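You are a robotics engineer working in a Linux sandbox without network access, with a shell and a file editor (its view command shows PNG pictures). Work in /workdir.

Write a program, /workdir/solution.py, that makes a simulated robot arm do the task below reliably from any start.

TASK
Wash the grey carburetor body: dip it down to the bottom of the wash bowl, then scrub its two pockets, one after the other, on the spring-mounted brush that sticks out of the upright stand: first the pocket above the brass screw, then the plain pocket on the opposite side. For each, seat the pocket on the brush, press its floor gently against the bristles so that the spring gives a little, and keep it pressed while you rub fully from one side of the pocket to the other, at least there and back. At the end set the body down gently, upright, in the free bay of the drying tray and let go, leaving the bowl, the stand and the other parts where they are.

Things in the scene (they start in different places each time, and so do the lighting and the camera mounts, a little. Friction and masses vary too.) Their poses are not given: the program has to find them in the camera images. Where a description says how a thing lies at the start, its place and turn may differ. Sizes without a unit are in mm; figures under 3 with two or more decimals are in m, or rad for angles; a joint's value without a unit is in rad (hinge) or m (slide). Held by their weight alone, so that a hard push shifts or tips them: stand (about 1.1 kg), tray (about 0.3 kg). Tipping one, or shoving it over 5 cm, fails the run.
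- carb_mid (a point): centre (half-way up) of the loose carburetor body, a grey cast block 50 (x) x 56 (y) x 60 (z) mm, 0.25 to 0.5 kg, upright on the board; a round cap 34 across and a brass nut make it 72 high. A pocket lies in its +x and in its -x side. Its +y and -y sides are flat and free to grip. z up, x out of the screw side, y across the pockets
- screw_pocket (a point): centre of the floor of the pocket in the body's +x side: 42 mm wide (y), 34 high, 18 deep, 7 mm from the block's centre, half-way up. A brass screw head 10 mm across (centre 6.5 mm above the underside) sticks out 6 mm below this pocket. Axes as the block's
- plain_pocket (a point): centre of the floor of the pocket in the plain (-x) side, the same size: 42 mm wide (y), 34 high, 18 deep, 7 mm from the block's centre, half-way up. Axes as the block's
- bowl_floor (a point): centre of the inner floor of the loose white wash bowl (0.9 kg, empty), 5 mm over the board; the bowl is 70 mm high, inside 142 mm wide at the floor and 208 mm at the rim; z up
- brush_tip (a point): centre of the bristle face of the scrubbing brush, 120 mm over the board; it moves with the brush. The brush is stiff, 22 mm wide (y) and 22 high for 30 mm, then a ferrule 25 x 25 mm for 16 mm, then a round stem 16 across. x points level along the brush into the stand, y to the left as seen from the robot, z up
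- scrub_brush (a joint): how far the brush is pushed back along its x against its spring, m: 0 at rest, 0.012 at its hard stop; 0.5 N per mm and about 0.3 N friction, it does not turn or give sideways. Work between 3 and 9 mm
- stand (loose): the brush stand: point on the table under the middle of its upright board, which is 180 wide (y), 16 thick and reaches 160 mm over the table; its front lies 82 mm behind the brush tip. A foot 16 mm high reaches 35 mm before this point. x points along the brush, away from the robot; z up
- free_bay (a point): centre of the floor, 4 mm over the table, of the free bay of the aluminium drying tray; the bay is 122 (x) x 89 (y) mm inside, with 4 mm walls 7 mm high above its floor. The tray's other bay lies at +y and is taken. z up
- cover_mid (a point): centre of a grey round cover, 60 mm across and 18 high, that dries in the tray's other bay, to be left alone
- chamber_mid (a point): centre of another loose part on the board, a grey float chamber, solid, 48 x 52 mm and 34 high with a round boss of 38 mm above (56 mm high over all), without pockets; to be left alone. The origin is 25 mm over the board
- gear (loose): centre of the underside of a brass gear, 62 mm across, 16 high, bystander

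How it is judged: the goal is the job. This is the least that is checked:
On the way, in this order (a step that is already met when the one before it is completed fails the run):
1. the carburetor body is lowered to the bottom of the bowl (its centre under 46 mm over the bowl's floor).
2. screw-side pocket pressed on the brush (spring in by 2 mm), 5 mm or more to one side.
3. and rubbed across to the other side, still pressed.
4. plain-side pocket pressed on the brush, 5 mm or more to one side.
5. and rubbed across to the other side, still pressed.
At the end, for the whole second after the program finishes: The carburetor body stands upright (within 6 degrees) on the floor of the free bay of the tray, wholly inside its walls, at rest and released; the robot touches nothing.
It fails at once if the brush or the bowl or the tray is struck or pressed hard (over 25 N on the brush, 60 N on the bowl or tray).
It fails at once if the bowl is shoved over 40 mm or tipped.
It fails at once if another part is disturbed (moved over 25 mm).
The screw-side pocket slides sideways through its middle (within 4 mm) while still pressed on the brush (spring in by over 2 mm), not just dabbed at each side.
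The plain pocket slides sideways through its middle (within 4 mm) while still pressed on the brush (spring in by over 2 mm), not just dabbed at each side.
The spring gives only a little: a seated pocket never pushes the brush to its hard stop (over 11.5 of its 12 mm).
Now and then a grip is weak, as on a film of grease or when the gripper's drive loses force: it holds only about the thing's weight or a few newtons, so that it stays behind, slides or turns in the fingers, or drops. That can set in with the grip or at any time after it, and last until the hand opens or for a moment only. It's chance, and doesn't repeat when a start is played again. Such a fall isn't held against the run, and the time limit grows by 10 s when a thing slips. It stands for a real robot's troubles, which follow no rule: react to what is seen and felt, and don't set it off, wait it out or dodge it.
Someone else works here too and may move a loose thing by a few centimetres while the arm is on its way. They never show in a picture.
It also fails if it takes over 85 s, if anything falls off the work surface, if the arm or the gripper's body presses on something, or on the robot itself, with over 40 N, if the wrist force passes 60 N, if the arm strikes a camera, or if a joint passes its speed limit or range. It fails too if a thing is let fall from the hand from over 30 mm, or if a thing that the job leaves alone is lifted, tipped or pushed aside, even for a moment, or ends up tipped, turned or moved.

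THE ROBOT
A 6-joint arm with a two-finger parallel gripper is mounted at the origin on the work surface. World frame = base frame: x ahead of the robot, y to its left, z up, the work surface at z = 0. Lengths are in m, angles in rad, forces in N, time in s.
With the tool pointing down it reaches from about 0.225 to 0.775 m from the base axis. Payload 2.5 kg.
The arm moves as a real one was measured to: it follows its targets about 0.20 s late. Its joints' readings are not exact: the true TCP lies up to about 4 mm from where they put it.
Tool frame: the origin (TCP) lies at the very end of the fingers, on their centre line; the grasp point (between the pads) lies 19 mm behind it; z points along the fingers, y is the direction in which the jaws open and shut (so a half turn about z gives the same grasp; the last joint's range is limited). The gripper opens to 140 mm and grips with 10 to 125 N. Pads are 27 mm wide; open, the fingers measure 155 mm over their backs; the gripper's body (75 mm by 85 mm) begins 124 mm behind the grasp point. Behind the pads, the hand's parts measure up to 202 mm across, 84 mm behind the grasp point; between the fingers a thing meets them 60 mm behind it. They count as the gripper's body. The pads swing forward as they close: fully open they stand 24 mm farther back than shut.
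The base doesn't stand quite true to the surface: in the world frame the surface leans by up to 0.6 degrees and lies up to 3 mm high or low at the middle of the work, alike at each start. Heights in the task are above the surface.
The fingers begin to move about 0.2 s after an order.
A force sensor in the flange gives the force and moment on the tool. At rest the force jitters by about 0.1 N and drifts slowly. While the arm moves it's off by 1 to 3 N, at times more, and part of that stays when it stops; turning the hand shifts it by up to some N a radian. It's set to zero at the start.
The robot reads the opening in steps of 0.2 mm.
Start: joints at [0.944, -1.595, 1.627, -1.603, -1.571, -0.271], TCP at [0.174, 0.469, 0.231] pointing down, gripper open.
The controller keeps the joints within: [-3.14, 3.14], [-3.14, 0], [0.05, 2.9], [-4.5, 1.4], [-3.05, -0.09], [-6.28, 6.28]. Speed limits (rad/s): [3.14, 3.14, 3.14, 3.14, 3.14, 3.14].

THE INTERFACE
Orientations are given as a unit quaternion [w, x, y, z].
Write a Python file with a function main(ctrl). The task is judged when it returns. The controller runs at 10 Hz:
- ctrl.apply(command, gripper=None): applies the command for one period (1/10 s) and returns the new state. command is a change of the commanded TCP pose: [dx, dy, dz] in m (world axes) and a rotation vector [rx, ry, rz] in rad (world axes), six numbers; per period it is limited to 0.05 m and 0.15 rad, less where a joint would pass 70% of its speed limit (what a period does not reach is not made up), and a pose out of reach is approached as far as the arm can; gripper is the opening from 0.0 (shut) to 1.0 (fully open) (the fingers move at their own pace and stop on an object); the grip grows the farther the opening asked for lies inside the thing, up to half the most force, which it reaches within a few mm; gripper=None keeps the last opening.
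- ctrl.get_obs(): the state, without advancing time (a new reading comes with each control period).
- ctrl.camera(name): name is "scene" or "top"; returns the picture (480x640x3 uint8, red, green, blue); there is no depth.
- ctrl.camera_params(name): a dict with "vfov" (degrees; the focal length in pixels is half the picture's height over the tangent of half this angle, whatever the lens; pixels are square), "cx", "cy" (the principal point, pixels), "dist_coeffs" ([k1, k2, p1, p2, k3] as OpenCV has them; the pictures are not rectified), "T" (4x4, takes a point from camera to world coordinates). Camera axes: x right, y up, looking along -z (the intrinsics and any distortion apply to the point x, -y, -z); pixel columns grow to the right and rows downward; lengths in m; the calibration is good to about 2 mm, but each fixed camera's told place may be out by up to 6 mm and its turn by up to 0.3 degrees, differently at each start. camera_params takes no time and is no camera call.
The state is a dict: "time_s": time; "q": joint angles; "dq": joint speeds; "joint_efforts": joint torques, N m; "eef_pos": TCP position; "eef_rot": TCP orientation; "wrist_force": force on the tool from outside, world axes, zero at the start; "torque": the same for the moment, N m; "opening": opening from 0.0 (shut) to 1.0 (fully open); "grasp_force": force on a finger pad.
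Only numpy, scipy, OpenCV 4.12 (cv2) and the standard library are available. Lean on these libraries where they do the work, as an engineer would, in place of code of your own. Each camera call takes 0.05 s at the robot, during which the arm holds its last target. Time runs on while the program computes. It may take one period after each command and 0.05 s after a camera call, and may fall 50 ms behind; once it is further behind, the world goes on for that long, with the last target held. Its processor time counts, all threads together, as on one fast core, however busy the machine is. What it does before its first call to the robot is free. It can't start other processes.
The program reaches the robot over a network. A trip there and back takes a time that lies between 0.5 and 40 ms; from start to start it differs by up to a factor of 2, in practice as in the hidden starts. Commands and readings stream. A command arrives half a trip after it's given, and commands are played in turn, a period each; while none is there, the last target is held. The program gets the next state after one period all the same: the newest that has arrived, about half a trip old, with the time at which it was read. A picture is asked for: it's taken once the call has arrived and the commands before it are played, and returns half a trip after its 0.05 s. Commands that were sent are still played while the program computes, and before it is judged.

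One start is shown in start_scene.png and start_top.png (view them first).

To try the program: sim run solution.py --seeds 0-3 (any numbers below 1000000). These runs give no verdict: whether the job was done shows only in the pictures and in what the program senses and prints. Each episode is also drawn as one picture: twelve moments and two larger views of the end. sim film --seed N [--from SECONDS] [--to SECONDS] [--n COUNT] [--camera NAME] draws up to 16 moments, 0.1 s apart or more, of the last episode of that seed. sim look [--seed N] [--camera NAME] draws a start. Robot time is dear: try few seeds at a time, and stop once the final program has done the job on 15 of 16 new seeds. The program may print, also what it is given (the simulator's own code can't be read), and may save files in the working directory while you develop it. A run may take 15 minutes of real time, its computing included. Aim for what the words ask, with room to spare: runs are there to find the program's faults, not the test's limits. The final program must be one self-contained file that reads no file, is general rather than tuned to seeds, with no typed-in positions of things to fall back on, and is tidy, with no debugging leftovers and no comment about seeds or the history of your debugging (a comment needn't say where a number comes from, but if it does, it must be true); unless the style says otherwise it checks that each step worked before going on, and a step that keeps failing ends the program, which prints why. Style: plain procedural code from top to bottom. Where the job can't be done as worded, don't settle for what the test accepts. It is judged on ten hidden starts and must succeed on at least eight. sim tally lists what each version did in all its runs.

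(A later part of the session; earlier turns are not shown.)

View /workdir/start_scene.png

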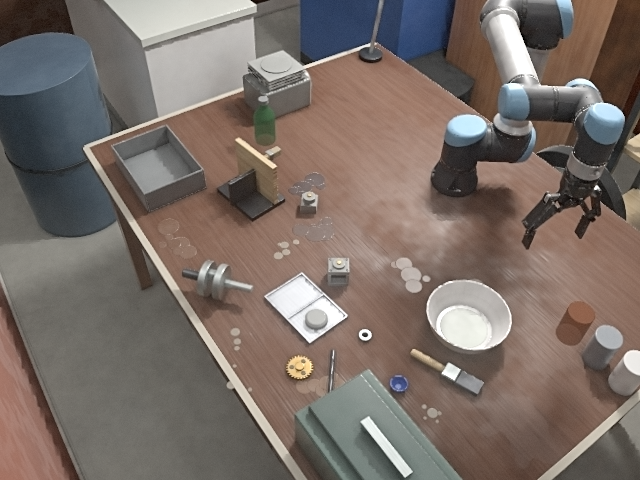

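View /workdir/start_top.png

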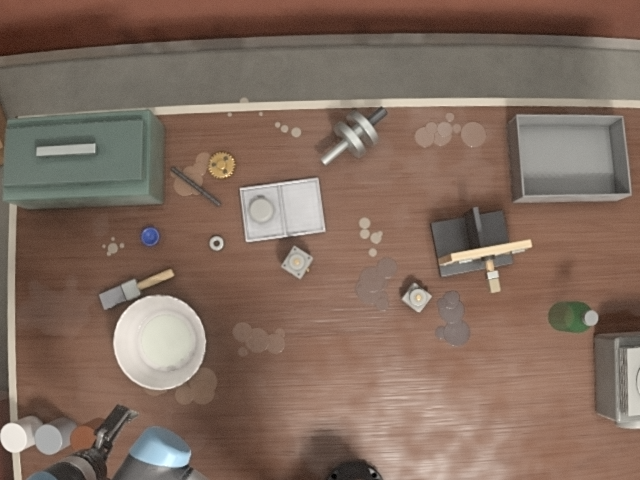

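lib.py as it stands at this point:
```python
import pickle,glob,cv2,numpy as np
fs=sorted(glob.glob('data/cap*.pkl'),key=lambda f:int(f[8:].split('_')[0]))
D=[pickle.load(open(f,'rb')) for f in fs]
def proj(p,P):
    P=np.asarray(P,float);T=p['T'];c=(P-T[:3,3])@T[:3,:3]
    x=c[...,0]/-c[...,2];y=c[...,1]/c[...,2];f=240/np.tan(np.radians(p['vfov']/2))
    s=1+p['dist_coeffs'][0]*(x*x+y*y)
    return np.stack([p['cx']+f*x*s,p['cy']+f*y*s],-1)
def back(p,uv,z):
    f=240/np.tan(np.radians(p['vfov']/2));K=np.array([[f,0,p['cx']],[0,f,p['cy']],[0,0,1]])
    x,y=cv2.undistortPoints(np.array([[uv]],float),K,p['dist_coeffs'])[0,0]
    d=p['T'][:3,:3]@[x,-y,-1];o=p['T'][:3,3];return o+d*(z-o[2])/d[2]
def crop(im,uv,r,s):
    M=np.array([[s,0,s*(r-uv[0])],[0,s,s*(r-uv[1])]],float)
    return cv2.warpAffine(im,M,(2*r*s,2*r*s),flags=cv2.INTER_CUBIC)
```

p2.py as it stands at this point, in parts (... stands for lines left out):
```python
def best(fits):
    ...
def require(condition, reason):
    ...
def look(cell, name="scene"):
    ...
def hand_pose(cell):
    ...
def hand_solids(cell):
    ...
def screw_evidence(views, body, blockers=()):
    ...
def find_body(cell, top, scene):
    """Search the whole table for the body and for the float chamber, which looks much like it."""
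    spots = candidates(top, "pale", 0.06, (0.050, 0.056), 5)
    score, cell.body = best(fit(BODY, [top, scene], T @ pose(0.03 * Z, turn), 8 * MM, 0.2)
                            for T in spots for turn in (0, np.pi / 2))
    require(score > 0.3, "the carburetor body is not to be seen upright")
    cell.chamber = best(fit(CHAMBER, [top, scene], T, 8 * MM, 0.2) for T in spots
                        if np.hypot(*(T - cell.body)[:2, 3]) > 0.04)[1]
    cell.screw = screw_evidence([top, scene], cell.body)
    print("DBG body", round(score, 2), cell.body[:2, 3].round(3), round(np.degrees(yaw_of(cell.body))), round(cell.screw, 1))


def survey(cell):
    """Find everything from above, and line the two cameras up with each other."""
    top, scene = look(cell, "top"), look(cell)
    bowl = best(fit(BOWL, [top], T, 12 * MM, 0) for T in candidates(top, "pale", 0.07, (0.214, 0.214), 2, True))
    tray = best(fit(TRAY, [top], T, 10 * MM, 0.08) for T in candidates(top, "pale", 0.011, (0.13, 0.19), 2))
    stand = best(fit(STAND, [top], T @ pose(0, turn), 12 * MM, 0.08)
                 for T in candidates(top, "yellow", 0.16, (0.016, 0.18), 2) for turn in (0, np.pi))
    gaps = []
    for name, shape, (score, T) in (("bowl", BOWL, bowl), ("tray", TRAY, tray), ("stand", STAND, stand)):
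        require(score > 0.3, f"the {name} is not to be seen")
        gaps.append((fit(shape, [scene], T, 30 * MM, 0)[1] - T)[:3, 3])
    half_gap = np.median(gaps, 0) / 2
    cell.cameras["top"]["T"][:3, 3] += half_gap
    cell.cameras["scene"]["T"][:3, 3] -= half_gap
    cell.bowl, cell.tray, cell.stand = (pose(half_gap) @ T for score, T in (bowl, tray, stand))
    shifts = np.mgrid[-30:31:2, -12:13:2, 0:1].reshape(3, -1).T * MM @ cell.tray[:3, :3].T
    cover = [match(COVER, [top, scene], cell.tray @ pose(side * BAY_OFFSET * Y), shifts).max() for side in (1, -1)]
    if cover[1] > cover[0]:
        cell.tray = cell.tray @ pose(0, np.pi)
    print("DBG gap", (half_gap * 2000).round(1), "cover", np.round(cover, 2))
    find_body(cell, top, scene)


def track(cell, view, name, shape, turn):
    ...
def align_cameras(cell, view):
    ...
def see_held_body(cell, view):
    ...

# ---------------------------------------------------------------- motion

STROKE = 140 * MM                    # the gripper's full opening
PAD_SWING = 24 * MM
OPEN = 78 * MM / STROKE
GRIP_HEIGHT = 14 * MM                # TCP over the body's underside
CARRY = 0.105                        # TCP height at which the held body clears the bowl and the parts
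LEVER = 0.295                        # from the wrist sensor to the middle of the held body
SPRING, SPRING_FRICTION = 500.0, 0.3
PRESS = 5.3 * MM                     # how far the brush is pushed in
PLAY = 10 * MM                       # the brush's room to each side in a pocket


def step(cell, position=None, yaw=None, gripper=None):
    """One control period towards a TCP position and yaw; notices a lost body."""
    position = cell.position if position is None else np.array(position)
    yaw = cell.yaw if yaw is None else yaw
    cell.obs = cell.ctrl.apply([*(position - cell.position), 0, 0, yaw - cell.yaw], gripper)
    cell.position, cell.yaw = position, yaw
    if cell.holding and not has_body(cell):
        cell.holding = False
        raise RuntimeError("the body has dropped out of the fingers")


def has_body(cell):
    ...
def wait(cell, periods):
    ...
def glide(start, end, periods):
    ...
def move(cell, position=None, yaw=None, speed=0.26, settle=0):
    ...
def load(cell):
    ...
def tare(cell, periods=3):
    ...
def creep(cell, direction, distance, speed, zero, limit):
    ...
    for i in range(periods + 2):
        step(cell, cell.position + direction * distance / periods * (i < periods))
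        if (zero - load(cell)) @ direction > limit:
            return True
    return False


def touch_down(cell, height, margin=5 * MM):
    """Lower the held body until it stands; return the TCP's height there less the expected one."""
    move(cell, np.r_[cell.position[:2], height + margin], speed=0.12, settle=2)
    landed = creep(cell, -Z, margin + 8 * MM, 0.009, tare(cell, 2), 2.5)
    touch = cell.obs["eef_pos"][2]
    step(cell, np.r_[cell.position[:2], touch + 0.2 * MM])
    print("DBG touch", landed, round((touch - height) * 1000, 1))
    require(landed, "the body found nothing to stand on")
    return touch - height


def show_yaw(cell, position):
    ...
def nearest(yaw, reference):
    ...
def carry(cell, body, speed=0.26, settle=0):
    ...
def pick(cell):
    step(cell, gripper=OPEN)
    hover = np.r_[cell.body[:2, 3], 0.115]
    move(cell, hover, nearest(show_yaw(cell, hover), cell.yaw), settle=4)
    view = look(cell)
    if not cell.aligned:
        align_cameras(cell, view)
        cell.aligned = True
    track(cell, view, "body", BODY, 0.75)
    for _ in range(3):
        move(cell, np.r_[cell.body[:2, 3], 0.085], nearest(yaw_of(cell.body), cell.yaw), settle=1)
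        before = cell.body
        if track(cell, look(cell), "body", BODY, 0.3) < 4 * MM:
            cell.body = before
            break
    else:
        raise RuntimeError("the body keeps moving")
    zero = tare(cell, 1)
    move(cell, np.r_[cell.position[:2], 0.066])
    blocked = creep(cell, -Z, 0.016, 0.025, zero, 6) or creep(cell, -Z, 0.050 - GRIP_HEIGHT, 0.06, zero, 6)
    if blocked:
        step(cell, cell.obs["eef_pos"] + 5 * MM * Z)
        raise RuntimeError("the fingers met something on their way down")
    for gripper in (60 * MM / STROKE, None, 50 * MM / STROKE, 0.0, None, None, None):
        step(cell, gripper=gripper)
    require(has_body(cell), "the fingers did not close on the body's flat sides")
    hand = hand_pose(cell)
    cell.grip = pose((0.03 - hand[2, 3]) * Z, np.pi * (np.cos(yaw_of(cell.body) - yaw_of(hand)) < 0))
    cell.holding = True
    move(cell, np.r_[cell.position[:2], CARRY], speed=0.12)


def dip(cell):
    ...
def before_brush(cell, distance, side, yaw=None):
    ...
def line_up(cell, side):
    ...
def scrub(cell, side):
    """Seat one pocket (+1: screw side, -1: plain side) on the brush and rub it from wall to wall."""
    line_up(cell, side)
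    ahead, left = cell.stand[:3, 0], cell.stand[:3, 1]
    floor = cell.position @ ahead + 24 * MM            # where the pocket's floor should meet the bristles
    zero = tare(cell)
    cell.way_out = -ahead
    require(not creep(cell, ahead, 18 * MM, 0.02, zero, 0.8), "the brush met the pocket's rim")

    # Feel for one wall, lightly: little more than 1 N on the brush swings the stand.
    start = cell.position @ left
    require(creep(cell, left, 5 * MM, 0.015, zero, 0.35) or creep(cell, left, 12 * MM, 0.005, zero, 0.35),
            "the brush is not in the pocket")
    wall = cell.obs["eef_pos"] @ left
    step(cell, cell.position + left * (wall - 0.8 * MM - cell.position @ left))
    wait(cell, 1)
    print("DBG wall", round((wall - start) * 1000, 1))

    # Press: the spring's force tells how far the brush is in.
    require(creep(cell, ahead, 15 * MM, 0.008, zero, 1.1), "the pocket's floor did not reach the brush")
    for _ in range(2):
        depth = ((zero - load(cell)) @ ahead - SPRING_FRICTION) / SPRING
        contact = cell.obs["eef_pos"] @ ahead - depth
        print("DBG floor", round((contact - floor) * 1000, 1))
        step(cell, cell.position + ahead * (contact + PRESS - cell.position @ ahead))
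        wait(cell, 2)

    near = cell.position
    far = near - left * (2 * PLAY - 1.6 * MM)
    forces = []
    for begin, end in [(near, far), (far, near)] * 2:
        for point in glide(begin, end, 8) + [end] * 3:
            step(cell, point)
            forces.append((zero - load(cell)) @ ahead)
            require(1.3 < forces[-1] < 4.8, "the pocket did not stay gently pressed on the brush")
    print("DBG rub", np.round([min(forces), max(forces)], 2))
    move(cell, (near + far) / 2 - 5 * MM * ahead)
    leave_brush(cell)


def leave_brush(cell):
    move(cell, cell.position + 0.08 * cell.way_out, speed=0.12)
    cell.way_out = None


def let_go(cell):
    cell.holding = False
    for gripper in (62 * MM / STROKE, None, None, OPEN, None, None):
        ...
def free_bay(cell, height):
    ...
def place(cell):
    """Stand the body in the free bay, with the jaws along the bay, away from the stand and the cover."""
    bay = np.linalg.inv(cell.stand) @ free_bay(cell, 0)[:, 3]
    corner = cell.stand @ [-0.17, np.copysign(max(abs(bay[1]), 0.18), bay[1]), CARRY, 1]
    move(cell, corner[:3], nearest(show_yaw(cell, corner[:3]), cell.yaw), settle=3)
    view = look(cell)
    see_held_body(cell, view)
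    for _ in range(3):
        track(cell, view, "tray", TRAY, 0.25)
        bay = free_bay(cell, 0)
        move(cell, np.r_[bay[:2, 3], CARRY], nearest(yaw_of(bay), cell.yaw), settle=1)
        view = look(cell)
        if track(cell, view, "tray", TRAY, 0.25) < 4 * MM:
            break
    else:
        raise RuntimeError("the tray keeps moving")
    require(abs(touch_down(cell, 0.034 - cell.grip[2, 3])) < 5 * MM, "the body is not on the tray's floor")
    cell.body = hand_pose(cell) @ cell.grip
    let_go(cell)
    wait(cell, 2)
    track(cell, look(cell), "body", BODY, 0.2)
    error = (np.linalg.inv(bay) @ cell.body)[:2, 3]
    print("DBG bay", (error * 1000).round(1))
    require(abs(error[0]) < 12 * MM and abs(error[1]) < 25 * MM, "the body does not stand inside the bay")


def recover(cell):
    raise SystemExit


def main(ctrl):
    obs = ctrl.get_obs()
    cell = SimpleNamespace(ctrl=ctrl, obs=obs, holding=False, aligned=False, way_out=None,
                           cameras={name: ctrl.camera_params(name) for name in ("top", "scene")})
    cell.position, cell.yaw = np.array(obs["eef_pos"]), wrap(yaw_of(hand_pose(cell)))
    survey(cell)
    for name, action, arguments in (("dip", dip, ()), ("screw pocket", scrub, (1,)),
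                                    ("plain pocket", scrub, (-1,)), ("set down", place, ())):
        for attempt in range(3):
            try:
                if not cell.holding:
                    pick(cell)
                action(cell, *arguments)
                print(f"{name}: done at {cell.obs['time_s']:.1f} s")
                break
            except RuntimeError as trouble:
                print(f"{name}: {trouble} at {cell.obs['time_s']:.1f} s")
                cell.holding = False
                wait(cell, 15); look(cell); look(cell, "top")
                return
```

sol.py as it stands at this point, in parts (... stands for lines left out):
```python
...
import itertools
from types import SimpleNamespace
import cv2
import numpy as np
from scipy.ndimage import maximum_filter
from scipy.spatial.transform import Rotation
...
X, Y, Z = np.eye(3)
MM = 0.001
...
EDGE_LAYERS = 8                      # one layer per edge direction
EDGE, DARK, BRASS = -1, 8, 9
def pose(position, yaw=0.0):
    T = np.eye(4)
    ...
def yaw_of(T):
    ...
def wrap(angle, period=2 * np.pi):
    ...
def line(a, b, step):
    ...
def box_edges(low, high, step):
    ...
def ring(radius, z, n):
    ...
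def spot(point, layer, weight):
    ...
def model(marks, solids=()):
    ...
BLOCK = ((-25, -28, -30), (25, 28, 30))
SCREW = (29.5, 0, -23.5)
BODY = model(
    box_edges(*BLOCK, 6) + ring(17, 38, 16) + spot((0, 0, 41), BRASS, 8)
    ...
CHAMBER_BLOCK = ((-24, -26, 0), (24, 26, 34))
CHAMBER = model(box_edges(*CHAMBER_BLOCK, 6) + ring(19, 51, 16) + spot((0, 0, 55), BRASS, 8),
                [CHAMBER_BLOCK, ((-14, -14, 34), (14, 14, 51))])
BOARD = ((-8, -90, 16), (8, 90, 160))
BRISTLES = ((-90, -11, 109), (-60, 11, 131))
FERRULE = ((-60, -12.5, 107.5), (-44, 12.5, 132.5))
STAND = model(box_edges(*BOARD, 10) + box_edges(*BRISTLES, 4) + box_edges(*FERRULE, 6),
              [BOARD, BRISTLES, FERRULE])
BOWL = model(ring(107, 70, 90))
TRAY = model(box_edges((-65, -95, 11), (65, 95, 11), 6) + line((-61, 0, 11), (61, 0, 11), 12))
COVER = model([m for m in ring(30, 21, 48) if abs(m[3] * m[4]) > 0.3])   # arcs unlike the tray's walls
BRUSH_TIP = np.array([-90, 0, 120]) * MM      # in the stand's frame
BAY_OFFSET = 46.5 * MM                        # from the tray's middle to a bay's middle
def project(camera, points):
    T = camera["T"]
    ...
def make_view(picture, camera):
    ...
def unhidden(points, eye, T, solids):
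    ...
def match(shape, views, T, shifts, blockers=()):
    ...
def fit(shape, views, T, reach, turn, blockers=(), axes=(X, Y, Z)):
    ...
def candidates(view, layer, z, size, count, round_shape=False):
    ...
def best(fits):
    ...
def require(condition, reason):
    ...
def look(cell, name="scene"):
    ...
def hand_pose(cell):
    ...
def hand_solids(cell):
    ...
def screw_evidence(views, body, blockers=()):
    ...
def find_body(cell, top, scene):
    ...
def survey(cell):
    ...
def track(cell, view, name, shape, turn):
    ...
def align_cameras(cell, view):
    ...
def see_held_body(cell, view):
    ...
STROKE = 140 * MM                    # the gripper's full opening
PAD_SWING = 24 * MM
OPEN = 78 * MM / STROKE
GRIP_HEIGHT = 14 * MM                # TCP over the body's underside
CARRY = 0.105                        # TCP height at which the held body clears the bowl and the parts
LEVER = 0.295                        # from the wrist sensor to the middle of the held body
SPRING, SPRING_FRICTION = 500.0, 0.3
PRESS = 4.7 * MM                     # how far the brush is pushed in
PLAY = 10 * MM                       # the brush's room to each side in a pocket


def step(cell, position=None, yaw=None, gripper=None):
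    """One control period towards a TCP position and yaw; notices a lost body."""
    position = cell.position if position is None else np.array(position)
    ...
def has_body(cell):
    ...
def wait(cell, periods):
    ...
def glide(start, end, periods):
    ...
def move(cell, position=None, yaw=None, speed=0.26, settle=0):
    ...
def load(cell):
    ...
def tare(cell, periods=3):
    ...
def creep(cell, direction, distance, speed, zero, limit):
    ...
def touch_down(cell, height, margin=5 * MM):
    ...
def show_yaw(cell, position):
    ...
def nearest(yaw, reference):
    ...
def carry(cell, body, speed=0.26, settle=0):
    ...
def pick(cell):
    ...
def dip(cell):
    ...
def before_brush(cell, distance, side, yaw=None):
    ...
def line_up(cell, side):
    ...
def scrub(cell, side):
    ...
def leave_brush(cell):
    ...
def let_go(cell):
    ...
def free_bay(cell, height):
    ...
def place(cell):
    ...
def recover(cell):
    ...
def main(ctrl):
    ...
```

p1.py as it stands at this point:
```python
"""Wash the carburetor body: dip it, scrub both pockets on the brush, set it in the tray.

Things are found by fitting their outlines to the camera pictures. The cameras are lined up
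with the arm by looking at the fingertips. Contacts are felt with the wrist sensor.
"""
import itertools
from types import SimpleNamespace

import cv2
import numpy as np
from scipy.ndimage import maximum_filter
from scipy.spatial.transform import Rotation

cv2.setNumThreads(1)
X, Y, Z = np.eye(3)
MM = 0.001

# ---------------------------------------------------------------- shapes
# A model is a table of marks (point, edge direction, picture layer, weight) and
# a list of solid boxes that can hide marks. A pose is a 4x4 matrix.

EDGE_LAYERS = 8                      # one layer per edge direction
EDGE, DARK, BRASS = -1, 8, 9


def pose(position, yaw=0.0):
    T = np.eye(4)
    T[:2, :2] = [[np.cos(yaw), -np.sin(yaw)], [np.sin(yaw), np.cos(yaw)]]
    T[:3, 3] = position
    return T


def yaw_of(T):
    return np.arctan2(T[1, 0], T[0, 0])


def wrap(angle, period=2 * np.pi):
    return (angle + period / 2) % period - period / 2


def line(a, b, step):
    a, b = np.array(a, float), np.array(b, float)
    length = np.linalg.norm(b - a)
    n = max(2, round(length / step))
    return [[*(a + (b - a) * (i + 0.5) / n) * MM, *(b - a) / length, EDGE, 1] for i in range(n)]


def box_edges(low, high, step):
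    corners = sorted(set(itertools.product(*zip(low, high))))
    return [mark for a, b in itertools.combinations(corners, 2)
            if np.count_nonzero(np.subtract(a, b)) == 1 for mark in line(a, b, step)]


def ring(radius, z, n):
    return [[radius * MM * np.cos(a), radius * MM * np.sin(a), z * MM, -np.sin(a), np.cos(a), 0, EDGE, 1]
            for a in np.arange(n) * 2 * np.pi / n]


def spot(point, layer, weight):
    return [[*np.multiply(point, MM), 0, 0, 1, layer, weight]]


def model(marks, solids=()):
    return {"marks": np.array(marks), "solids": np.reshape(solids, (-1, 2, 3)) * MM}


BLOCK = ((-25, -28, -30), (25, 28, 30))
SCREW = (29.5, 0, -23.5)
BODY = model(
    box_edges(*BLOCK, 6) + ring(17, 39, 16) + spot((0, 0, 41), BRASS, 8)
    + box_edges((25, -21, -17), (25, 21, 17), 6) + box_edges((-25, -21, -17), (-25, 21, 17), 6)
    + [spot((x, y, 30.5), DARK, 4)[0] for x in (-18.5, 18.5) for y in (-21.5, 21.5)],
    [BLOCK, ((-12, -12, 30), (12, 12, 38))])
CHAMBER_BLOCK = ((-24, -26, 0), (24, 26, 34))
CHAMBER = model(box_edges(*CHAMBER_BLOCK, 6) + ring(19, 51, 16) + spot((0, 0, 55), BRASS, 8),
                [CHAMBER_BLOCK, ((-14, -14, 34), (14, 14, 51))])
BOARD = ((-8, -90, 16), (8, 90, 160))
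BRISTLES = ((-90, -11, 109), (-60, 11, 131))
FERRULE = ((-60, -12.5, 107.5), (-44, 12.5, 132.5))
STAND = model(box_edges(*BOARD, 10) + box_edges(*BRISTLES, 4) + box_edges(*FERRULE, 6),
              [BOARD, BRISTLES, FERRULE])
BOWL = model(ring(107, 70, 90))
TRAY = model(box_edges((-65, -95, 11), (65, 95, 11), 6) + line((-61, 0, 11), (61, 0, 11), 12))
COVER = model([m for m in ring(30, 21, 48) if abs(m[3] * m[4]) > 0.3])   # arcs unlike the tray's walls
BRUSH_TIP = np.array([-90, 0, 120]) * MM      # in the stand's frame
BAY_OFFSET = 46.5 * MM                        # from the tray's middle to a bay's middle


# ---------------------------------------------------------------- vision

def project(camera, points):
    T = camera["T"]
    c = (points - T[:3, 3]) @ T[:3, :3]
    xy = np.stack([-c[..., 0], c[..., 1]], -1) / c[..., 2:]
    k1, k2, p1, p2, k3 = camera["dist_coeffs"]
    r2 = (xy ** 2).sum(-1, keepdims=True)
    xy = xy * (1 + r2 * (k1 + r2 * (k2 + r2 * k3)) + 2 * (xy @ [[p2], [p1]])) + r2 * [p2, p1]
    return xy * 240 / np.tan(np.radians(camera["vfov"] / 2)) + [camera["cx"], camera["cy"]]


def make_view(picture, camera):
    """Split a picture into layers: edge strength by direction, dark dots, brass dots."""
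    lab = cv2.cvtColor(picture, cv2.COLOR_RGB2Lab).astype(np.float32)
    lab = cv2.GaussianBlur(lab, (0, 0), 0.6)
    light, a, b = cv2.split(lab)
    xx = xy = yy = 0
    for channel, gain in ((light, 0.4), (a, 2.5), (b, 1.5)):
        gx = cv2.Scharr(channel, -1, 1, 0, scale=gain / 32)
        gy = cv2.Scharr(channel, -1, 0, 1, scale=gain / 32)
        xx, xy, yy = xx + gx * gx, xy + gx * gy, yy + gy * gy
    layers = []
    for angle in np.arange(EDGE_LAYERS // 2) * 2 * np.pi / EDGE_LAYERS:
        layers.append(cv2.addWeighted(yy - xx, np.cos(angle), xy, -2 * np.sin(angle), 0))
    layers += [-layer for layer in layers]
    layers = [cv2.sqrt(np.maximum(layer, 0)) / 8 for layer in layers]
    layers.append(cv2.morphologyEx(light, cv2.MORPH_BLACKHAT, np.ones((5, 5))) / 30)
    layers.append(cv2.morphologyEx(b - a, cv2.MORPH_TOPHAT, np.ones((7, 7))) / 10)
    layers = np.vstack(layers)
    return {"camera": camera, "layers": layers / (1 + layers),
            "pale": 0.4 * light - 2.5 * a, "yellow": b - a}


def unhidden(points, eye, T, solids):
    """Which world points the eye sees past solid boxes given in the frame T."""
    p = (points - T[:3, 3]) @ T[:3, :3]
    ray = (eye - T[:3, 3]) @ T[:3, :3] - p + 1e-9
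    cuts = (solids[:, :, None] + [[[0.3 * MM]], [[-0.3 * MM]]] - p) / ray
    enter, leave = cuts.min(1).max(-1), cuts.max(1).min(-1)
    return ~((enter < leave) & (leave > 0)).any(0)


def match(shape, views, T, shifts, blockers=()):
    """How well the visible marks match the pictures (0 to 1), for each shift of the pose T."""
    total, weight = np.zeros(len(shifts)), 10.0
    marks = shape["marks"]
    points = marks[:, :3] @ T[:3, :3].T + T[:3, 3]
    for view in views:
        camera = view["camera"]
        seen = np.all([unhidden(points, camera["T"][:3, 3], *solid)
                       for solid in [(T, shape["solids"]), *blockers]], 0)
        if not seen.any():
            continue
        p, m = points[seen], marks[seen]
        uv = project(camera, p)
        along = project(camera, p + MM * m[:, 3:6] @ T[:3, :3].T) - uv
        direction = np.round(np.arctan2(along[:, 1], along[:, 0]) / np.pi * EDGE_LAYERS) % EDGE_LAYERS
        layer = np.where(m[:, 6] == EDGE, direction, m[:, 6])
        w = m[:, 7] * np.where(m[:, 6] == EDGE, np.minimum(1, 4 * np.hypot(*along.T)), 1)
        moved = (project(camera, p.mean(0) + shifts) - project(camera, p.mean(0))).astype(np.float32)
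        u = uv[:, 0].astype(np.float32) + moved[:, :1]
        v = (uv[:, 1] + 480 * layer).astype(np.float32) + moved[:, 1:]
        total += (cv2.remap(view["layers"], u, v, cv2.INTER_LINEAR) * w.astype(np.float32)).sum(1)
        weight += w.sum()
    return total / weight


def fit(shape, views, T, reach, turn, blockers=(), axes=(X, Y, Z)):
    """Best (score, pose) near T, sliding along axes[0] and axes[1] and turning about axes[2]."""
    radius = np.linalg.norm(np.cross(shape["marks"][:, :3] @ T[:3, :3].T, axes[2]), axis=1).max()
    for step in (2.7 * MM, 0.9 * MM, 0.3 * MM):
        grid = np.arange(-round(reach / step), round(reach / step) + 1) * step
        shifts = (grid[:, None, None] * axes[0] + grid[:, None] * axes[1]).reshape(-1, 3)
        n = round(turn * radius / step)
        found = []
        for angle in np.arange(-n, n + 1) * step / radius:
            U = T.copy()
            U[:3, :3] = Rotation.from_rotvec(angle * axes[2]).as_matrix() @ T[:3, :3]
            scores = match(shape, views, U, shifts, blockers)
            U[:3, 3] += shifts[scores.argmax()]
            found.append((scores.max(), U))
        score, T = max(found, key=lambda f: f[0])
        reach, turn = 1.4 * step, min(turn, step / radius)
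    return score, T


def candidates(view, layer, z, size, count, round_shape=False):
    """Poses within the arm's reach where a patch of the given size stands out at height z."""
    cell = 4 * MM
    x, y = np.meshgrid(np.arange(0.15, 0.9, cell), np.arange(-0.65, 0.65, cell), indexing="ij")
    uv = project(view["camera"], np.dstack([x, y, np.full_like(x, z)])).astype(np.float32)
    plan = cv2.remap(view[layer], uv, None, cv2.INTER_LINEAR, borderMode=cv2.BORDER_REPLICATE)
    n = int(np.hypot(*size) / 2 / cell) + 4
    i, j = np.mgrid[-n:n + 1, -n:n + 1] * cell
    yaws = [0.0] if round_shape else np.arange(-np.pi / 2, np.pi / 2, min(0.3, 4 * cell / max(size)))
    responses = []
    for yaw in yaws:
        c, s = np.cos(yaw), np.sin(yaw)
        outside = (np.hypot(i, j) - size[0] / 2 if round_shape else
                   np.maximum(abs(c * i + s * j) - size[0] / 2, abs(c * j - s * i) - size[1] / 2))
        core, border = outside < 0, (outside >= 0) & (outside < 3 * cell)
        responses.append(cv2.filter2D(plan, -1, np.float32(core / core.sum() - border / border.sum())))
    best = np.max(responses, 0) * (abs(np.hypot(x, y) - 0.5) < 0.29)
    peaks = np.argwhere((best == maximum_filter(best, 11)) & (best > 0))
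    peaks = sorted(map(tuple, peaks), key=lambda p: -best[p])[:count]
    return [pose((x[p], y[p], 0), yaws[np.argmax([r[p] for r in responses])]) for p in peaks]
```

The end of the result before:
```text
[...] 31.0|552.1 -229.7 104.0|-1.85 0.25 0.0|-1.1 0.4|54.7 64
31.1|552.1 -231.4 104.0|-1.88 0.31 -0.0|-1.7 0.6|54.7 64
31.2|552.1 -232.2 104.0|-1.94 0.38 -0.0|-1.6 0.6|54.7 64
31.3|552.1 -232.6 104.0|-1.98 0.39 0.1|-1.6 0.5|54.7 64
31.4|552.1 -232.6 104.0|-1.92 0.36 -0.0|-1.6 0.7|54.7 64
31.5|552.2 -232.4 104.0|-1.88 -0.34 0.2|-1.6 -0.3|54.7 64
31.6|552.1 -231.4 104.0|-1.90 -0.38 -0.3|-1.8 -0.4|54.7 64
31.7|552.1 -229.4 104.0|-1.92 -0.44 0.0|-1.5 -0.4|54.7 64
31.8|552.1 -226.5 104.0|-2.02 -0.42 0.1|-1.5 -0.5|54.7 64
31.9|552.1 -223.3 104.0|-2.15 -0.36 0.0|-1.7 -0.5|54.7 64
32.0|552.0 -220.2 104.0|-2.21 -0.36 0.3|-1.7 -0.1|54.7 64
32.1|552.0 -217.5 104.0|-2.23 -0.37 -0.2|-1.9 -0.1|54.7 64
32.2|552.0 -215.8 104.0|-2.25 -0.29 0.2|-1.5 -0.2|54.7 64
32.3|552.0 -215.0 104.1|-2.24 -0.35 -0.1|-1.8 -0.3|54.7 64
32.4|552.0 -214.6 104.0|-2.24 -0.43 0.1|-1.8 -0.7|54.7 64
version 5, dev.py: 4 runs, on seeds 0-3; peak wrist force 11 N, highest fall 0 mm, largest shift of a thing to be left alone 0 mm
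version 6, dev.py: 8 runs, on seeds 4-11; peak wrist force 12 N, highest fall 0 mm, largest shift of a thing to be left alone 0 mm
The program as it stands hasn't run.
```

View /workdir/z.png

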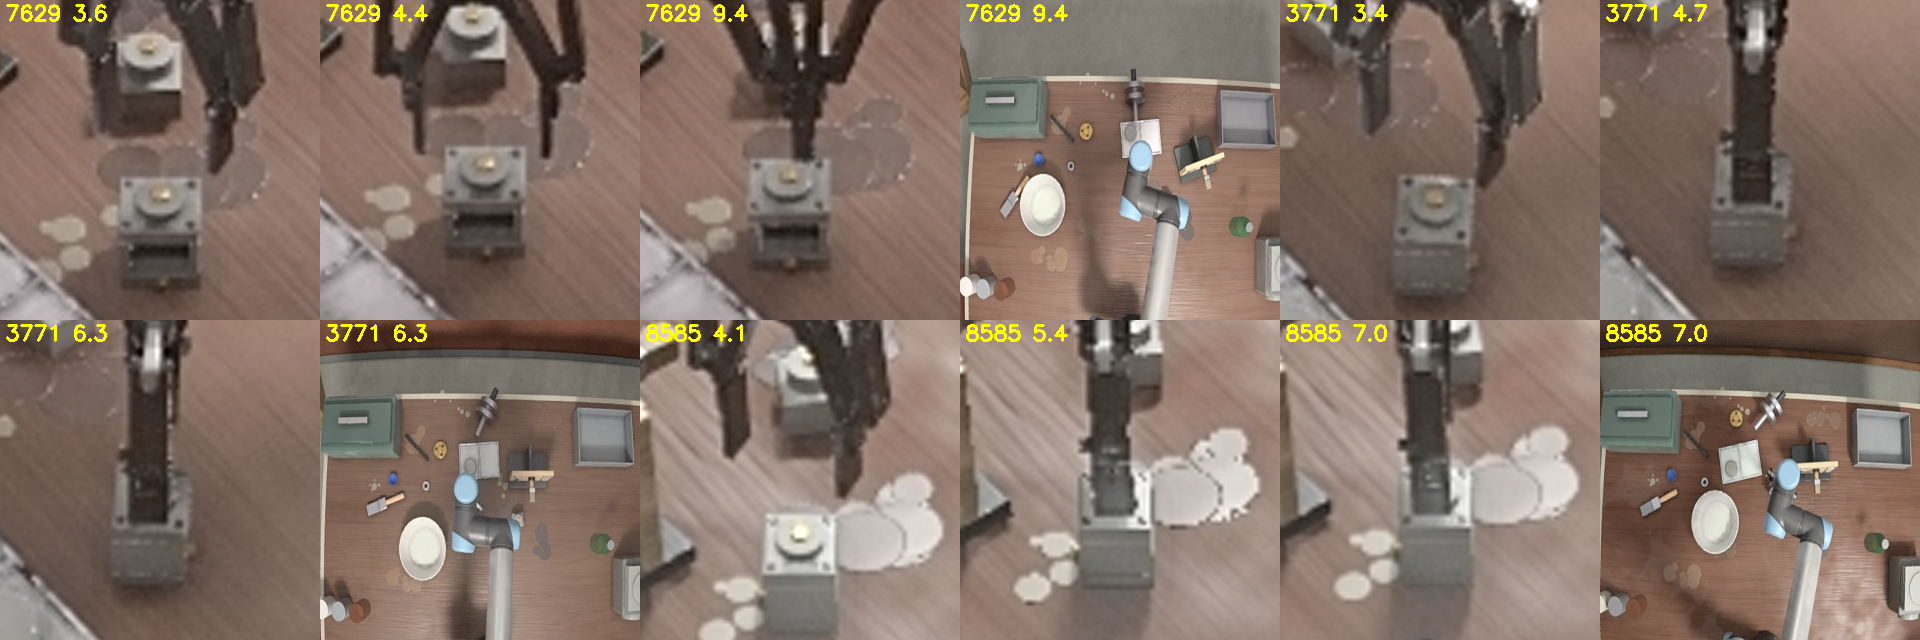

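```bash
cd /workdir; python3 - <<'E'
s=open('p2.py').read()
def rep(a,b):
    global s
    assert s.count(a)==1,a
    s=s.replace(a,b)
def between(a,b,new):
    global s
    i=s.index(a);j=s.index(b,i);s=s[:i]+new+s[j:]
between('    spots = candidates(top, "pale", 0.06','    cell.screw = screw','''    spots = candidates(top, "pale", 0.06, (0.050, 0.056), 4)
    nuts = [T for T in candidates(top, "brass", 0.07, (0.012, 0.012), 4, True)
            if all(np.hypot(*(T - U)[:2, 3]) > 0.015 for U in spots)]
    score, cell.body = best(fit(BODY, [top, scene], T @ pose(0.03 * Z, turn), 8 * MM, reach)
                            for group, reach in ((spots, 0.2), (nuts, 0.8)) for T in group for turn in (0, np.pi / 2))
    print("DBG body score", round(score, 2))
    require(score > 0.33, "the carburetor body is not to be seen upright")
    cell.chamber = best(fit(CHAMBER, [top, scene], T, 8 * MM, 0.2) for T in spots
                        if np.hypot(*(T - cell.body)[:2, 3]) > 0.04)[1]
''')
between('    for _ in range(3):\n        move(cell, np.r_[cell.body','    zero = tare(cell, 1)','''    for _ in range(3):
        move(cell, np.r_[cell.body[:2, 3], 0.085], nearest(yaw_of(cell.body), cell.yaw), settle=1)
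        view = look(cell)                               # a finger may hide it now, so only a clear sighting counts
        score, seen = fit(BODY, [view], cell.body, 50 * MM, 0.3, hand_solids(cell))
        if score < 0.3 or np.hypot(*(seen - cell.body)[:2, 3]) < 4 * MM:
            break
        cell.body = seen
    else:
        raise RuntimeError("the body keeps moving")
''')
rep('''    if cell.holding and not has_body(cell):
        cell.holding = False
        raise RuntimeError("the body has dropped out of the fingers")
''','''    if cell.holding:
        require(has_body(cell), "the body has dropped out of the fingers")
        require(cell.obs["grasp_force"] > 25, "the grip has gone weak")
''')
rep('''pose((0.03 - hand[2, 3]) * Z,''','''pose((0.03 - SAG - hand[2, 3]) * Z,''')
rep('CARRY = 0.105 ','SAG = 1 * MM                         # the body settles this far in the fingers when lifted\nCARRY = 0.105 ')
rep('PRESS = 5.3','PRESS = 4.7')
rep('margin=5 * MM','margin=6 * MM')
rep('0.034 - cell.grip[2, 3])) < 5 * MM','0.034 - cell.grip[2, 3])) < 5.5 * MM')
rep('''    cell.way_out = -ahead
''','''    slack = cell.position - cell.obs["eef_pos"]        # the arm at rest stands a little off its target
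    cell.way_out = -ahead
''')
rep('wall = cell.obs["eef_pos"] @ left','wall = (cell.obs["eef_pos"] + slack) @ left')
rep('contact = cell.obs["eef_pos"] @ ahead - depth','contact = (cell.obs["eef_pos"] + slack) @ ahead - depth')
between('    near = cell.position\n','    leave_brush(cell)\n\n','''    good = 0
    for stroke in range(8):
        end = cell.position + left * (2 * PLAY - 1.4 * MM) * (1 if stroke % 2 else -1)
        forces = []
        for point in glide(cell.position, end, 8) + [end] * 3:
            step(cell, point)
            forces.append((zero - load(cell)) @ ahead)
            require(0.5 < forces[-1] < 4.6, "the pocket did not stay gently pressed on the brush")
        print("DBG rub", np.round([min(forces), max(forces)], 2), end="")
        good = good + 1 if min(forces) > 1.3 else 0
        if good == 4:
            break
        if good == 0:
            step(cell, cell.position + 0.8 * MM * ahead)
    print()
    require(good >= 2, "the pocket could not be kept pressed on the brush")
    move(cell, cell.position - left * PLAY * (1 if stroke % 2 else -1) - 5 * MM * ahead)
''')
between('def recover(cell)','def main','''def clear_spot(cell):
    """The nearest place where the body can be stood and gripped anew."""
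    here = cell.position[:2]
    if np.linalg.norm(here - cell.bowl[:2, 3]) < 0.03 or cell.position[2] < 0.06:
        return here
    grid = np.mgrid[0.2:0.7:0.01, -0.5:0.5:0.01].reshape(2, -1).T
    free = abs(np.hypot(*grid.T) - 0.45) < 0.15
    for centre, room in ((cell.chamber[:2, 3], 0.12), (cell.bowl[:2, 3], 0.19), (cell.tray[:2, 3], 0.17)):
        free &= np.linalg.norm(grid - centre, axis=1) > room
    free &= (grid - cell.stand[:2, 3]) @ cell.stand[:2, 0] < -0.17
    return min([cell.body[:2, 3], *grid[free]], key=lambda p: np.linalg.norm(p - here))


def recover(cell):
    """After a failed step: get clear, stand the body down if it is still held, or else look for it."""
    cell.holding = False
    step(cell, cell.obs["eef_pos"])
    wait(cell, 2)
    if cell.way_out is not None:
        leave_brush(cell)
    if has_body(cell):
        spot = clear_spot(cell)
        if np.linalg.norm(spot - cell.position[:2]) > 0.01:
            move(cell, np.r_[spot, CARRY + 0.02])
    if has_body(cell):
        move(cell, np.r_[cell.position[:2], min(cell.position[2], 0.06)], speed=0.12, settle=1)
        creep(cell, -Z, max(cell.position[2] - GRIP_HEIGHT, MM), 0.016, tare(cell, 1), 3)
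        step(cell, cell.obs["eef_pos"])
    if has_body(cell):
        cell.body = pose(np.r_[cell.position[:2], 0.03], yaw_of(hand_pose(cell) @ cell.grip))
        let_go(cell)
        return
    step(cell, gripper=OPEN)
    move(cell, np.r_[cell.position[:2], 0.2], speed=0.15)
    move(cell, cell.start, settle=1)
    find_body(cell, look(cell, "top"), look(cell))


''')
between('    survey(cell)\n    for name','return\n','''    cell.start, cell.grip = cell.position, np.eye(4)
    steps = [("dip", dip, ()), ("screw pocket", scrub, (1,)), ("plain pocket", scrub, (-1,)), ("set down", place, ())]
    try:
        survey(cell)
        for name, action, arguments in steps:
            for attempt in range(3):
                try:
                    if not cell.holding:
                        pick(cell)
                    action(cell, *arguments)
                    print(f"{name}: done at {cell.obs['time_s']:.1f} s")
                    break
                except RuntimeError as trouble:
                    print(f"{name}: {trouble} at {cell.obs['time_s']:.1f} s")
                    recover(cell)
            else:
                raise RuntimeError(f"the step '{name}' failed three times")
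    except RuntimeError as trouble:
        print(f"giving up: {trouble}")
        ''')
s=s.replace('        return\n','',0)
open('p2.py','w').write(s)
s=open('p1.py').read()
rep('''"yellow": b - a}''','''"yellow": b - a, "brass": layers[480 * BRASS:]}''')
open('p1.py','w').write(s)
E
cat p1.py p2.py > sol.py; cat > t7.py <<'E'
from lib import *
from sol import *
import time,copy
for d in D:
    c=SimpleNamespace(ctrl=SimpleNamespace(camera=lambda n:d[n][1]),cameras={n:copy.deepcopy(d[n+'_p']) for n in('top','scene')})
    t=time.process_time();survey(c);print(time.process_time()-t,[T[:2,3].round(2) for T in candidates(look(c,'top'),'brass',.07,(.012,.012),4,True)])
E
python3 t7.py | grep -v -e gap -e score; cat p1.py p2.py wrap.py > dev.py; cat > f.sh <<'E'
sed 's/    DBG//; s/peaks.*limit)//; s/np.float64//g; s/DBG//g' | grep -v drawn | awk '/^seed/{printf "\n"} {printf "%s;", $0}' | sed 's/  */ /g'
E
sim run dev.py --seeds 4,6,8,12-20 | sh f.sh
```

```text
DBG body 0.39 [ 0.517 -0.129] 130 -1.1
1.4536676750000002 [array([ 0.37, -0.55]), array([0.51, 0.54]), array([0.46, 0.01]), array([ 0.52, -0.13])]
DBG body 0.48 [0.423 0.031] -95 4.7
1.2195099950000001 [array([0.42, 0.03]), array([ 0.42, -0.13]), array([ 0.36, -0.54]), array([ 0.41, -0.54])]
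DBG body 0.45 [0.544 0.048] -87 -5.6
1.2139448269999997 [array([0.17, 0.45]), array([ 0.43, -0.17]), array([0.54, 0.05]), array([ 0.65, -0.25])]
DBG body 0.43 [ 0.506 -0.127] 77 5.3
1.2203065860000004 [array([ 0.51, -0.13]), array([0.41, 0.05]), array([0.61, 0.45]), array([0.54, 0.52])]
DBG body 0.42 [ 0.469 -0.177] 92 6.9
1.3055604689999996 [array([0.44, 0.03]), array([ 0.47, -0.17]), array([ 0.45, -0.51]), array([ 0.41, -0.51])]
DBG body 0.41 [ 0.56  -0.006] 54 1.8
1.2092623199999988 [array([ 0.36, -0.53]), array([ 0.47, -0.15]), array([ 0.56, -0.01]), array([ 0.63, -0.38])]
DBG body 0.41 [0.548 0.092] -39 -5.5
1.204457541 [array([ 0.48, -0.13]), array([ 0.37, -0.55]), array([0.55, 0.09]), array([ 0.42, -0.56])]
DBG body 0.49 [ 0.431 -0.057] 42 6.6
1.2150195110000013 [array([ 0.43, -0.06]), array([0.45, 0.08]), array([0.68, 0.2 ]), array([ 0.39, -0.51])]
DBG body 0.38 [ 0.568 -0.051] -35 2.3
1.3304316150000002 [array([ 0.46, -0.19]), array([ 0.57, -0.05]), array([ 0.37, -0.54]), array([ 0.42, -0.54])]
DBG body 0.45 [ 0.422 -0.102] -59 -5.9
1.201662025000001 [array([0.44, 0.01]), array([ 0.42, -0.1 ]), array([ 0.37, -0.55]), array([ 0.59, -0.19])]
DBG body 0.39 [0.555 0.079] -75 3.8
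1.1975702009999996 [array([ 0.47, -0.17]), array([0.55, 0.08]), array([ 0.41, -0.52]), array([ 0.57, -0.28])]
DBG body 0.44 [0.428 0.117] 51 2.6
1.2098849110000014 [array([ 0.41, -0.16]), array([0.43, 0.12]), array([ 0.35, -0.53]), array([ 0.51, -0.37])]

seed 4: ran (50.7 s, 0.7 s of it while the program computed); : {'wrist_N': 10.78, 'joint_speed': 0.45}; printed:; key 7629; gap [ 1.8 -0.6 0. ] cover [0.25 0.12]; body score 0.41; body 0.41 [ 0.56 -0.006] 54 2.0; align 0.33 [6. 2.4 0. ]; track body 0.33 [ 0. -0.9] 0.5; held 0.38 0.38 [-1.5 -0.3 0. ] 0.0; track bowl 0.5 [-1.8 0.3] 0.0; touch True -0.9; dip: done at 13.6 s; held 0.30 0.30 [-0.3 -1.2 0. ] 0.0; screw 2.9; track stand 0.35 [ 1.8 -1.5] 0.9; wall 7.9; floor -1.7; floor -1.7; rub [2.1 2.56] rub [1.85 2.12] rub [1.86 2.35] rub [1.78 2.1 ]; screw pocket: done at 28.3 s; held 0.30 0.30 [ 0. -0.6 0. ] 3.2; screw 3.3; track stand 0.34 [0.3 0.3] 0.0; wall 7.9; floor -1.7; floor -1.7; rub [2.01 2.55] rub [1.81 2.09] rub [1.83 2.29] rub [1.75 2.08]; plain pocket: done at 42.9 s; held 0.33 0.34 [-0.9 -2.1 0. ] 3.6; track tray 0.49 [0.3 0. ] 0.3; track tray 0.43 [-0.3 0. ] 0.2; touch True 1.7; track body 0.29 [0.9 1.8] -2.3; bay [ 1.6 -1.5]; set down: done at 49.3 s;
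seed 6: ran (51.7 s, 0.69 s of it while the program computed); : {'wrist_N': 9.49, 'joint_speed': 0.45}; printed:; key 3771; gap [7.5 2.7 0. ] cover [0.23 0.08]; body score 0.4; body 0.4 [0.548 0.092] -39 -4.9; align 0.36 [-1.8 2.4 0. ]; track body 0.31 [0.3 0. ] 0.5; held 0.40 0.41 [-0.9 -0.9 0. ] 0.8; track bowl 0.56 [1.2 1.2] 0.0; touch True -2.3; dip: done at 13.4 s; held 0.29 0.29 [-1.2 -3. 0. ] 1.2; screw 6.0; track stand 0.37 [0. 0.] 0.4; wall 6.9; floor -0.8; floor -0.7; rub [2.59 2.66] rub [2.01 2.61] rub [1.98 2.62] rub [1.95 2.33]; screw pocket: done at 28.1 s; held 0.30 0.30 [-0.6 -1.2 0. ] 2.4; screw 6.3; track stand 0.37 [-0.3 0.3] -0.4; wall 7.8; floor -1.4; floor -1.4; rub [2.58 2.65] rub [1.94 2.62] rub [1.99 2.64] rub [1.97 2.59]; plain pocket: done at 43.9 s; held 0.37 0.37 [-0.6 -1.2 0. ] 1.6; track tray 0.53 [ 0.3 -0.9] 0.0; track tray 0.46 [ 0.3 -0.3] 0.0; touch True 1.6; track body 0.32 [-0.6 1.8] -0.9; bay [1.7 0.1]; set down: done at 50.3 s;
seed 8: ran (51.24 s, 0.7 s of it while the program computed); : {'wrist_N': 12.36, 'joint_speed': 0.45}; upsets: ['carb was moved 16 mm at 2.9 s']; printed:; key 8585; gap [ 3.6 -1.5 0. ] cover [0.33 0.08]; body score 0.38; body 0.38 [ 0.568 -0.051] -35 1.5; align 0.5 [-2.7 1.5 0. ]; track body 0.35 [ 9.6 12.3] 0.0; held 0.38 0.38 [-1.5 -1.2 0. ] 0.4; track bowl 0.57 [1.2 1.8] 0.0; touch True -2.0; dip: done at 14.0 s; held 0.38 0.37 [-3.9 -2.4 0. ] 0.0; screw 3.7; track stand 0.41 [-0.3 0. ] -0.2; wall 9.1; floor -1.1; floor -1.1; rub [1.85 2.21] rub [1.83 1.91] rub [1.86 2.3 ] rub [1.78 1.85]; screw pocket: done at 27.8 s; held 0.38 0.37 [-3.3 -1.5 0. ] 2.4; screw 4.5; track stand 0.41 [0.6 0. ] 0.0; wall 10.9; floor -1.3; floor -1.2; rub [1.83 2.2 ] rub [1.83 1.92] rub [1.86 2.29] rub [1.78 1.86]; plain pocket: done at 42.9 s; held 0.38 0.39 [-0.9 -0.9 0. ] 1.2; track tray 0.59 [-0.6 -0.3] -0.3; track tray 0.54 [-0.3 0.6] 0.0; touch True 1.1; track body 0.4 [-3.3 -0.9] 0.9; bay [-0.3 3.3]; set down: done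 at 49.9 s;
seed 12: ran (34.28 s, 1.54 s of it while the program computed); : {'wrist_N': 25.01, 'joint_speed': 0.42}; printed:; key 6242; gap [ 3. -2.4 0. ] cover [0.28 0.12]; body score 0.39; body 0.39 [ 0.46 -0.186] -88 1.6; align 0.43 [-0.9 -3.3 0. ]; track body 0.34 [0.9 0. ] 1.4; dip: the fingers met something on their way down at 7.0 s; body score 0.38; body 0.38 [ 0.459 -0.189] -88 1.6; track body 0.32 [ 0.6 -0.6] 1.4; dip: the fingers met something on their way down at 17.6 s; body score 0.38; body 0.38 [ 0.459 -0.189] -88 2.0; track body 0.32 [ 0.9 -0.3] 1.4; dip: the fingers met something on their way down at 28.4 s; body score 0.38; body 0.38 [ 0.459 -0.189] -88 1.9; giving up: the step 'dip' failed three times;
seed 13: ran (59.26 s, 0.53 s of it while the program computed); : {'wrist_N': 11.46, 'joint_speed': 0.45}; upsets: ['carb was moved 32 mm at 2.5 s']; printed:; key 0834; gap [-7.8 -2.7 0. ] cover [0.29 0.1 ]; body score 0.47; body 0.47 [ 0.534 -0.098] -25 3.6; align 0.35 [-1.8 -0.9 0. ]; track body 0.46 [-17.4 -26.7] -1.4; dip: the grip has gone weak at 8.0 s; track body 0.48 [ 0. -0.3] 0.0; held 0.41 0.41 [1.2 0.6 0. ] 2.8; track bowl 0.62 [1.2 0.3] 0.0; touch True -0.4; dip: done at 22.3 s; held 0.40 0.40 [-1.5 0.9 0. ] 2.4; screw 7.1; track stand 0.44 [-1.2 -0.9] -1.1; wall 9.9; floor -0.8; floor -0.8; rub [2.43 2.69] rub [1.99 2.48] rub [2.02 2.71] rub [1.96 2.44]; screw pocket: done at 36.6 s; held 0.38 0.39 [-4.5 -1.2 0. ] 3.6; screw 7.9; track stand 0.44 [0.3 0.3] -0.2; wall 8.5; floor -0.5; floor -0.4; rub [2.45 2.69] rub [1.98 2.49] rub [2.02 2.73] rub [1.98 2.48]; plain pocket: done at 51.4 s; held 0.39 0.39 [-3. -0.3 0. ] 1.2; track tray 0.62 [0. 0.6] -0.2; track tray 0.57 [0. 0.] 0.0; touch True 0.9; track body 0.38 [-3.3 -2.4] -0.5; bay [-2.8 2.4]; set down: done at 57.9 s;
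seed 14: ran (34.58 s, 1.27 s of it while the program computed); : {'wrist_N': 30.29, 'joint_speed': 0.4}; printed:; key 7774; gap [5.1 3.3 0. ] cover [0.27 0.1 ]; body score 0.34; body 0.34 [ 0.502 -0.223] -93 1.7; align 0.43 [-1.5 -9.9 0. ]; track body 0.3 [0. 3.] -4.1; dip: the fingers met something on their way down at 6.6 s; body score 0.34; body 0.34 [ 0.501 -0.233] 86 -1.6; track body 0.31 [0.3 3.3] -2.7; dip: the fingers met something on their way down at 17.5 s; body score 0.35; body 0.35 [ 0.501 -0.233] -94 2.4; track body 0.32 [0. 3.] -3.2; dip: the fingers met something on their way down at 28.4 s; body score 0.35; body 0.35 [ 0.501 -0.233] -94 1.8; giving up: the step 'dip' failed three times;
seed 15: ran (52.73 s, 0.64 s of it while the program computed); : {'wrist_N': 10.89, 'joint_speed': 0.45}; printed:; key 3977; gap [-0.9 3.9 0. ] cover [0.29 0.1 ]; body score 0.46; body 0.46 [0.454 0.022] -70 -1.9; align 0.46 [ 0.6 -5.7 0. ]; track body 0.42 [1.2 0.6] -0.5; held 0.44 0.44 [ 0.3 -2.7 0. ] 1.6; track bowl 0.64 [ 2.4 -1.2] 0.0; touch True 0.6; dip: done at 13.9 s; held 0.41 0.41 [0.3 4.2 0. ] 1.2; screw 4.6; track stand 0.45 [0. 3.9] 0.0; wall 10.9; floor 1.3; floor 1.2; rub [1.98 2.58] rub [1.93 2.49] rub [1.94 2.58] rub [1.91 2.51]; screw pocket: done at 29.5 s; held 0.40 0.40 [0.9 4.8 0. ] 4.0; screw 5.3; track stand 0.45 [0. 0.3] -0.2; wall 10.8; floor 1.8; floor 1.8; rub [1.97 2.57] rub [1.91 2.51] rub [1.91 2.55] rub [1.92 2.47]; plain pocket: done at 45.1 s; held 0.46 0.47 [0. 2.1 0. ] 2.8; track tray 0.59 [0. 0.3] -0.2; track tray 0.53 [-0.3 0. ] -0.5; touch True 2.1; track body 0.41 [-2.1 0.6] -1.4; bay [0.4 1.9]; set down: done at 51.4 s;
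seed 16: ran (2.09 s, 0.68 s of it while the program computed); : {'wrist_N': 0.03, 'joint_speed': 0.0}; printed:; key 7493; gap [ 7.5 16.5 0. ] cover [0.31 0.12]; body score 0.31; giving up: the carburetor body is not to be seen upright;
seed 17: ran (1.85 s, 0.44 s of it while the program computed); : {'wrist_N': 0.03, 'joint_speed': 0.0}; printed:; key 4690; giving up: the stand is not to be seen;
seed 18: ran (52.05 s, 0.64 s of it while the program computed); : {'wrist_N': 12.62, 'joint_speed': 0.51}; upsets: ['carb was moved 35 mm at 2.7 s']; printed:; key 7229; gap [1.8 6.9 0. ] cover [0.21 0.11]; body score 0.41; body 0.41 [ 0.435 -0.099] 49 4.0; align 0.47 [-0.9 -7.5 0. ]; track body 0.31 [30.6 17.1] -1.4; held 0.40 0.41 [ 1.8 -3. 0. ] 1.2; track bowl 0.58 [1.8 0.9] 0.0; touch True -1.2; dip: done at 13.1 s; held 0.34 0.34 [-1.2 3.3 0. ] 0.0; screw 5.5; track stand 0.38 [-2.1 -0.3] -0.4; wall 11.9; floor 2.0; floor 2.0; rub [1.87 2.58] rub [1.81 2.51] rub [1.85 2.57] rub [1.82 2.49]; screw pocket: done at 28.2 s; held 0.33 0.33 [0.9 2.4 0. ] 2.8; screw 6.1; track stand 0.37 [0.6 0.6] -0.4; wall 9.4; floor 3.7; floor 3.8; rub [1.94 2.65] rub [1.85 2.53] rub [1.91 2.58] rub [1.86 2.55]; plain pocket: done at 43.9 s; held 0.37 0.38 [ 0.6 -1.2 0. ] 2.8; track tray 0.55 [ 0. -1.5] -0.2; track tray 0.49 [ 0.3 -0.3] 0.2; touch True 1.4; track body 0.31 [-1.2 -4.2] -1.8; bay [-4.3 0. ]; set down: done at 50.7 s;
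seed 19: ran (34.28 s, 1.34 s of it while the program computed); : {'wrist_N': 16.12, 'joint_speed': 0.41}; printed:; key 0180; gap [-8.4 -5.1 0. ] cover [0.32 0.1 ]; body score 0.38; body 0.38 [ 0.417 -0.233] 78 4.2; align 0.53 [ 0. -3.9 0. ]; track body 0.34 [-0.9 0.3] -1.8; dip: the fingers met something on their way down at 6.6 s; body score 0.4; body 0.4 [ 0.417 -0.236] 77 3.5; track body 0.34 [-0.9 0. ] -0.9; dip: the fingers met something on their way down at 17.4 s; body score 0.4; body 0.4 [ 0.417 -0.236] 77 4.0; track body 0.34 [-0.9 0. ] -0.9; dip: the fingers met something on their way down at 28.2 s; body score 0.4; body 0.4 [ 0.417 -0.236] 77 4.0; giving up: the step 'dip' failed three times;
seed 20: ran (53.1 s, 0.79 s of it while the program computed); : {'wrist_N': 12.68, 'joint_speed': 0.45}; upsets: ['carb was moved 26 mm at 3.2 s']; printed:; key 8924; gap [0. 1.2 0. ] cover [0.36 0.1 ]; body score 0.4; body 0.4 [ 0.51 -0.275] -30 7.3; align 0.54 [1.5 3.9 0. ]; track body 0.38 [-21.9 17.1] -2.3; held 0.41 0.41 [ 1.5 -0.9 0. ] 1.2; track bowl 0.58 [2.4 0.9] 0.0; touch True -0.9; dip: done at 15.6 s; held 0.40 0.41 [-1.5 -0.6 0. ] 1.6; screw 8.6; track stand 0.37 [-1.5 0.3] 0.0; wall 10.5; floor -0.7; floor -0.7; rub [2.55 2.66] rub [1.97 2.54] rub [2. 2.7] rub [1.97 2.5 ]; screw pocket: done at 29.9 s; held 0.40 0.38 [-2.4 -1.5 0. ] 2.4; screw 8.8; track stand 0.38 [0. 0.] 0.0; wall 10.3; floor 0.4; floor 0.4; rub [2.4 2.62] rub [1.92 2.49] rub [1.97 2.65] rub [1.89 2.5 ]; plain pocket: done at 45.3 s; held 0.41 0.42 [-2.4 -2.1 0. ] 1.2; track tray 0.6 [ 0. -1.2] -0.6; track tray 0.56 [-0.3 0.9] -0.3; touch True 1.4; track body 0.42 [-1.5 -1.8] -4.6; bay [-2. 1.3]; set down: done at 51.7 s;12 run;
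```

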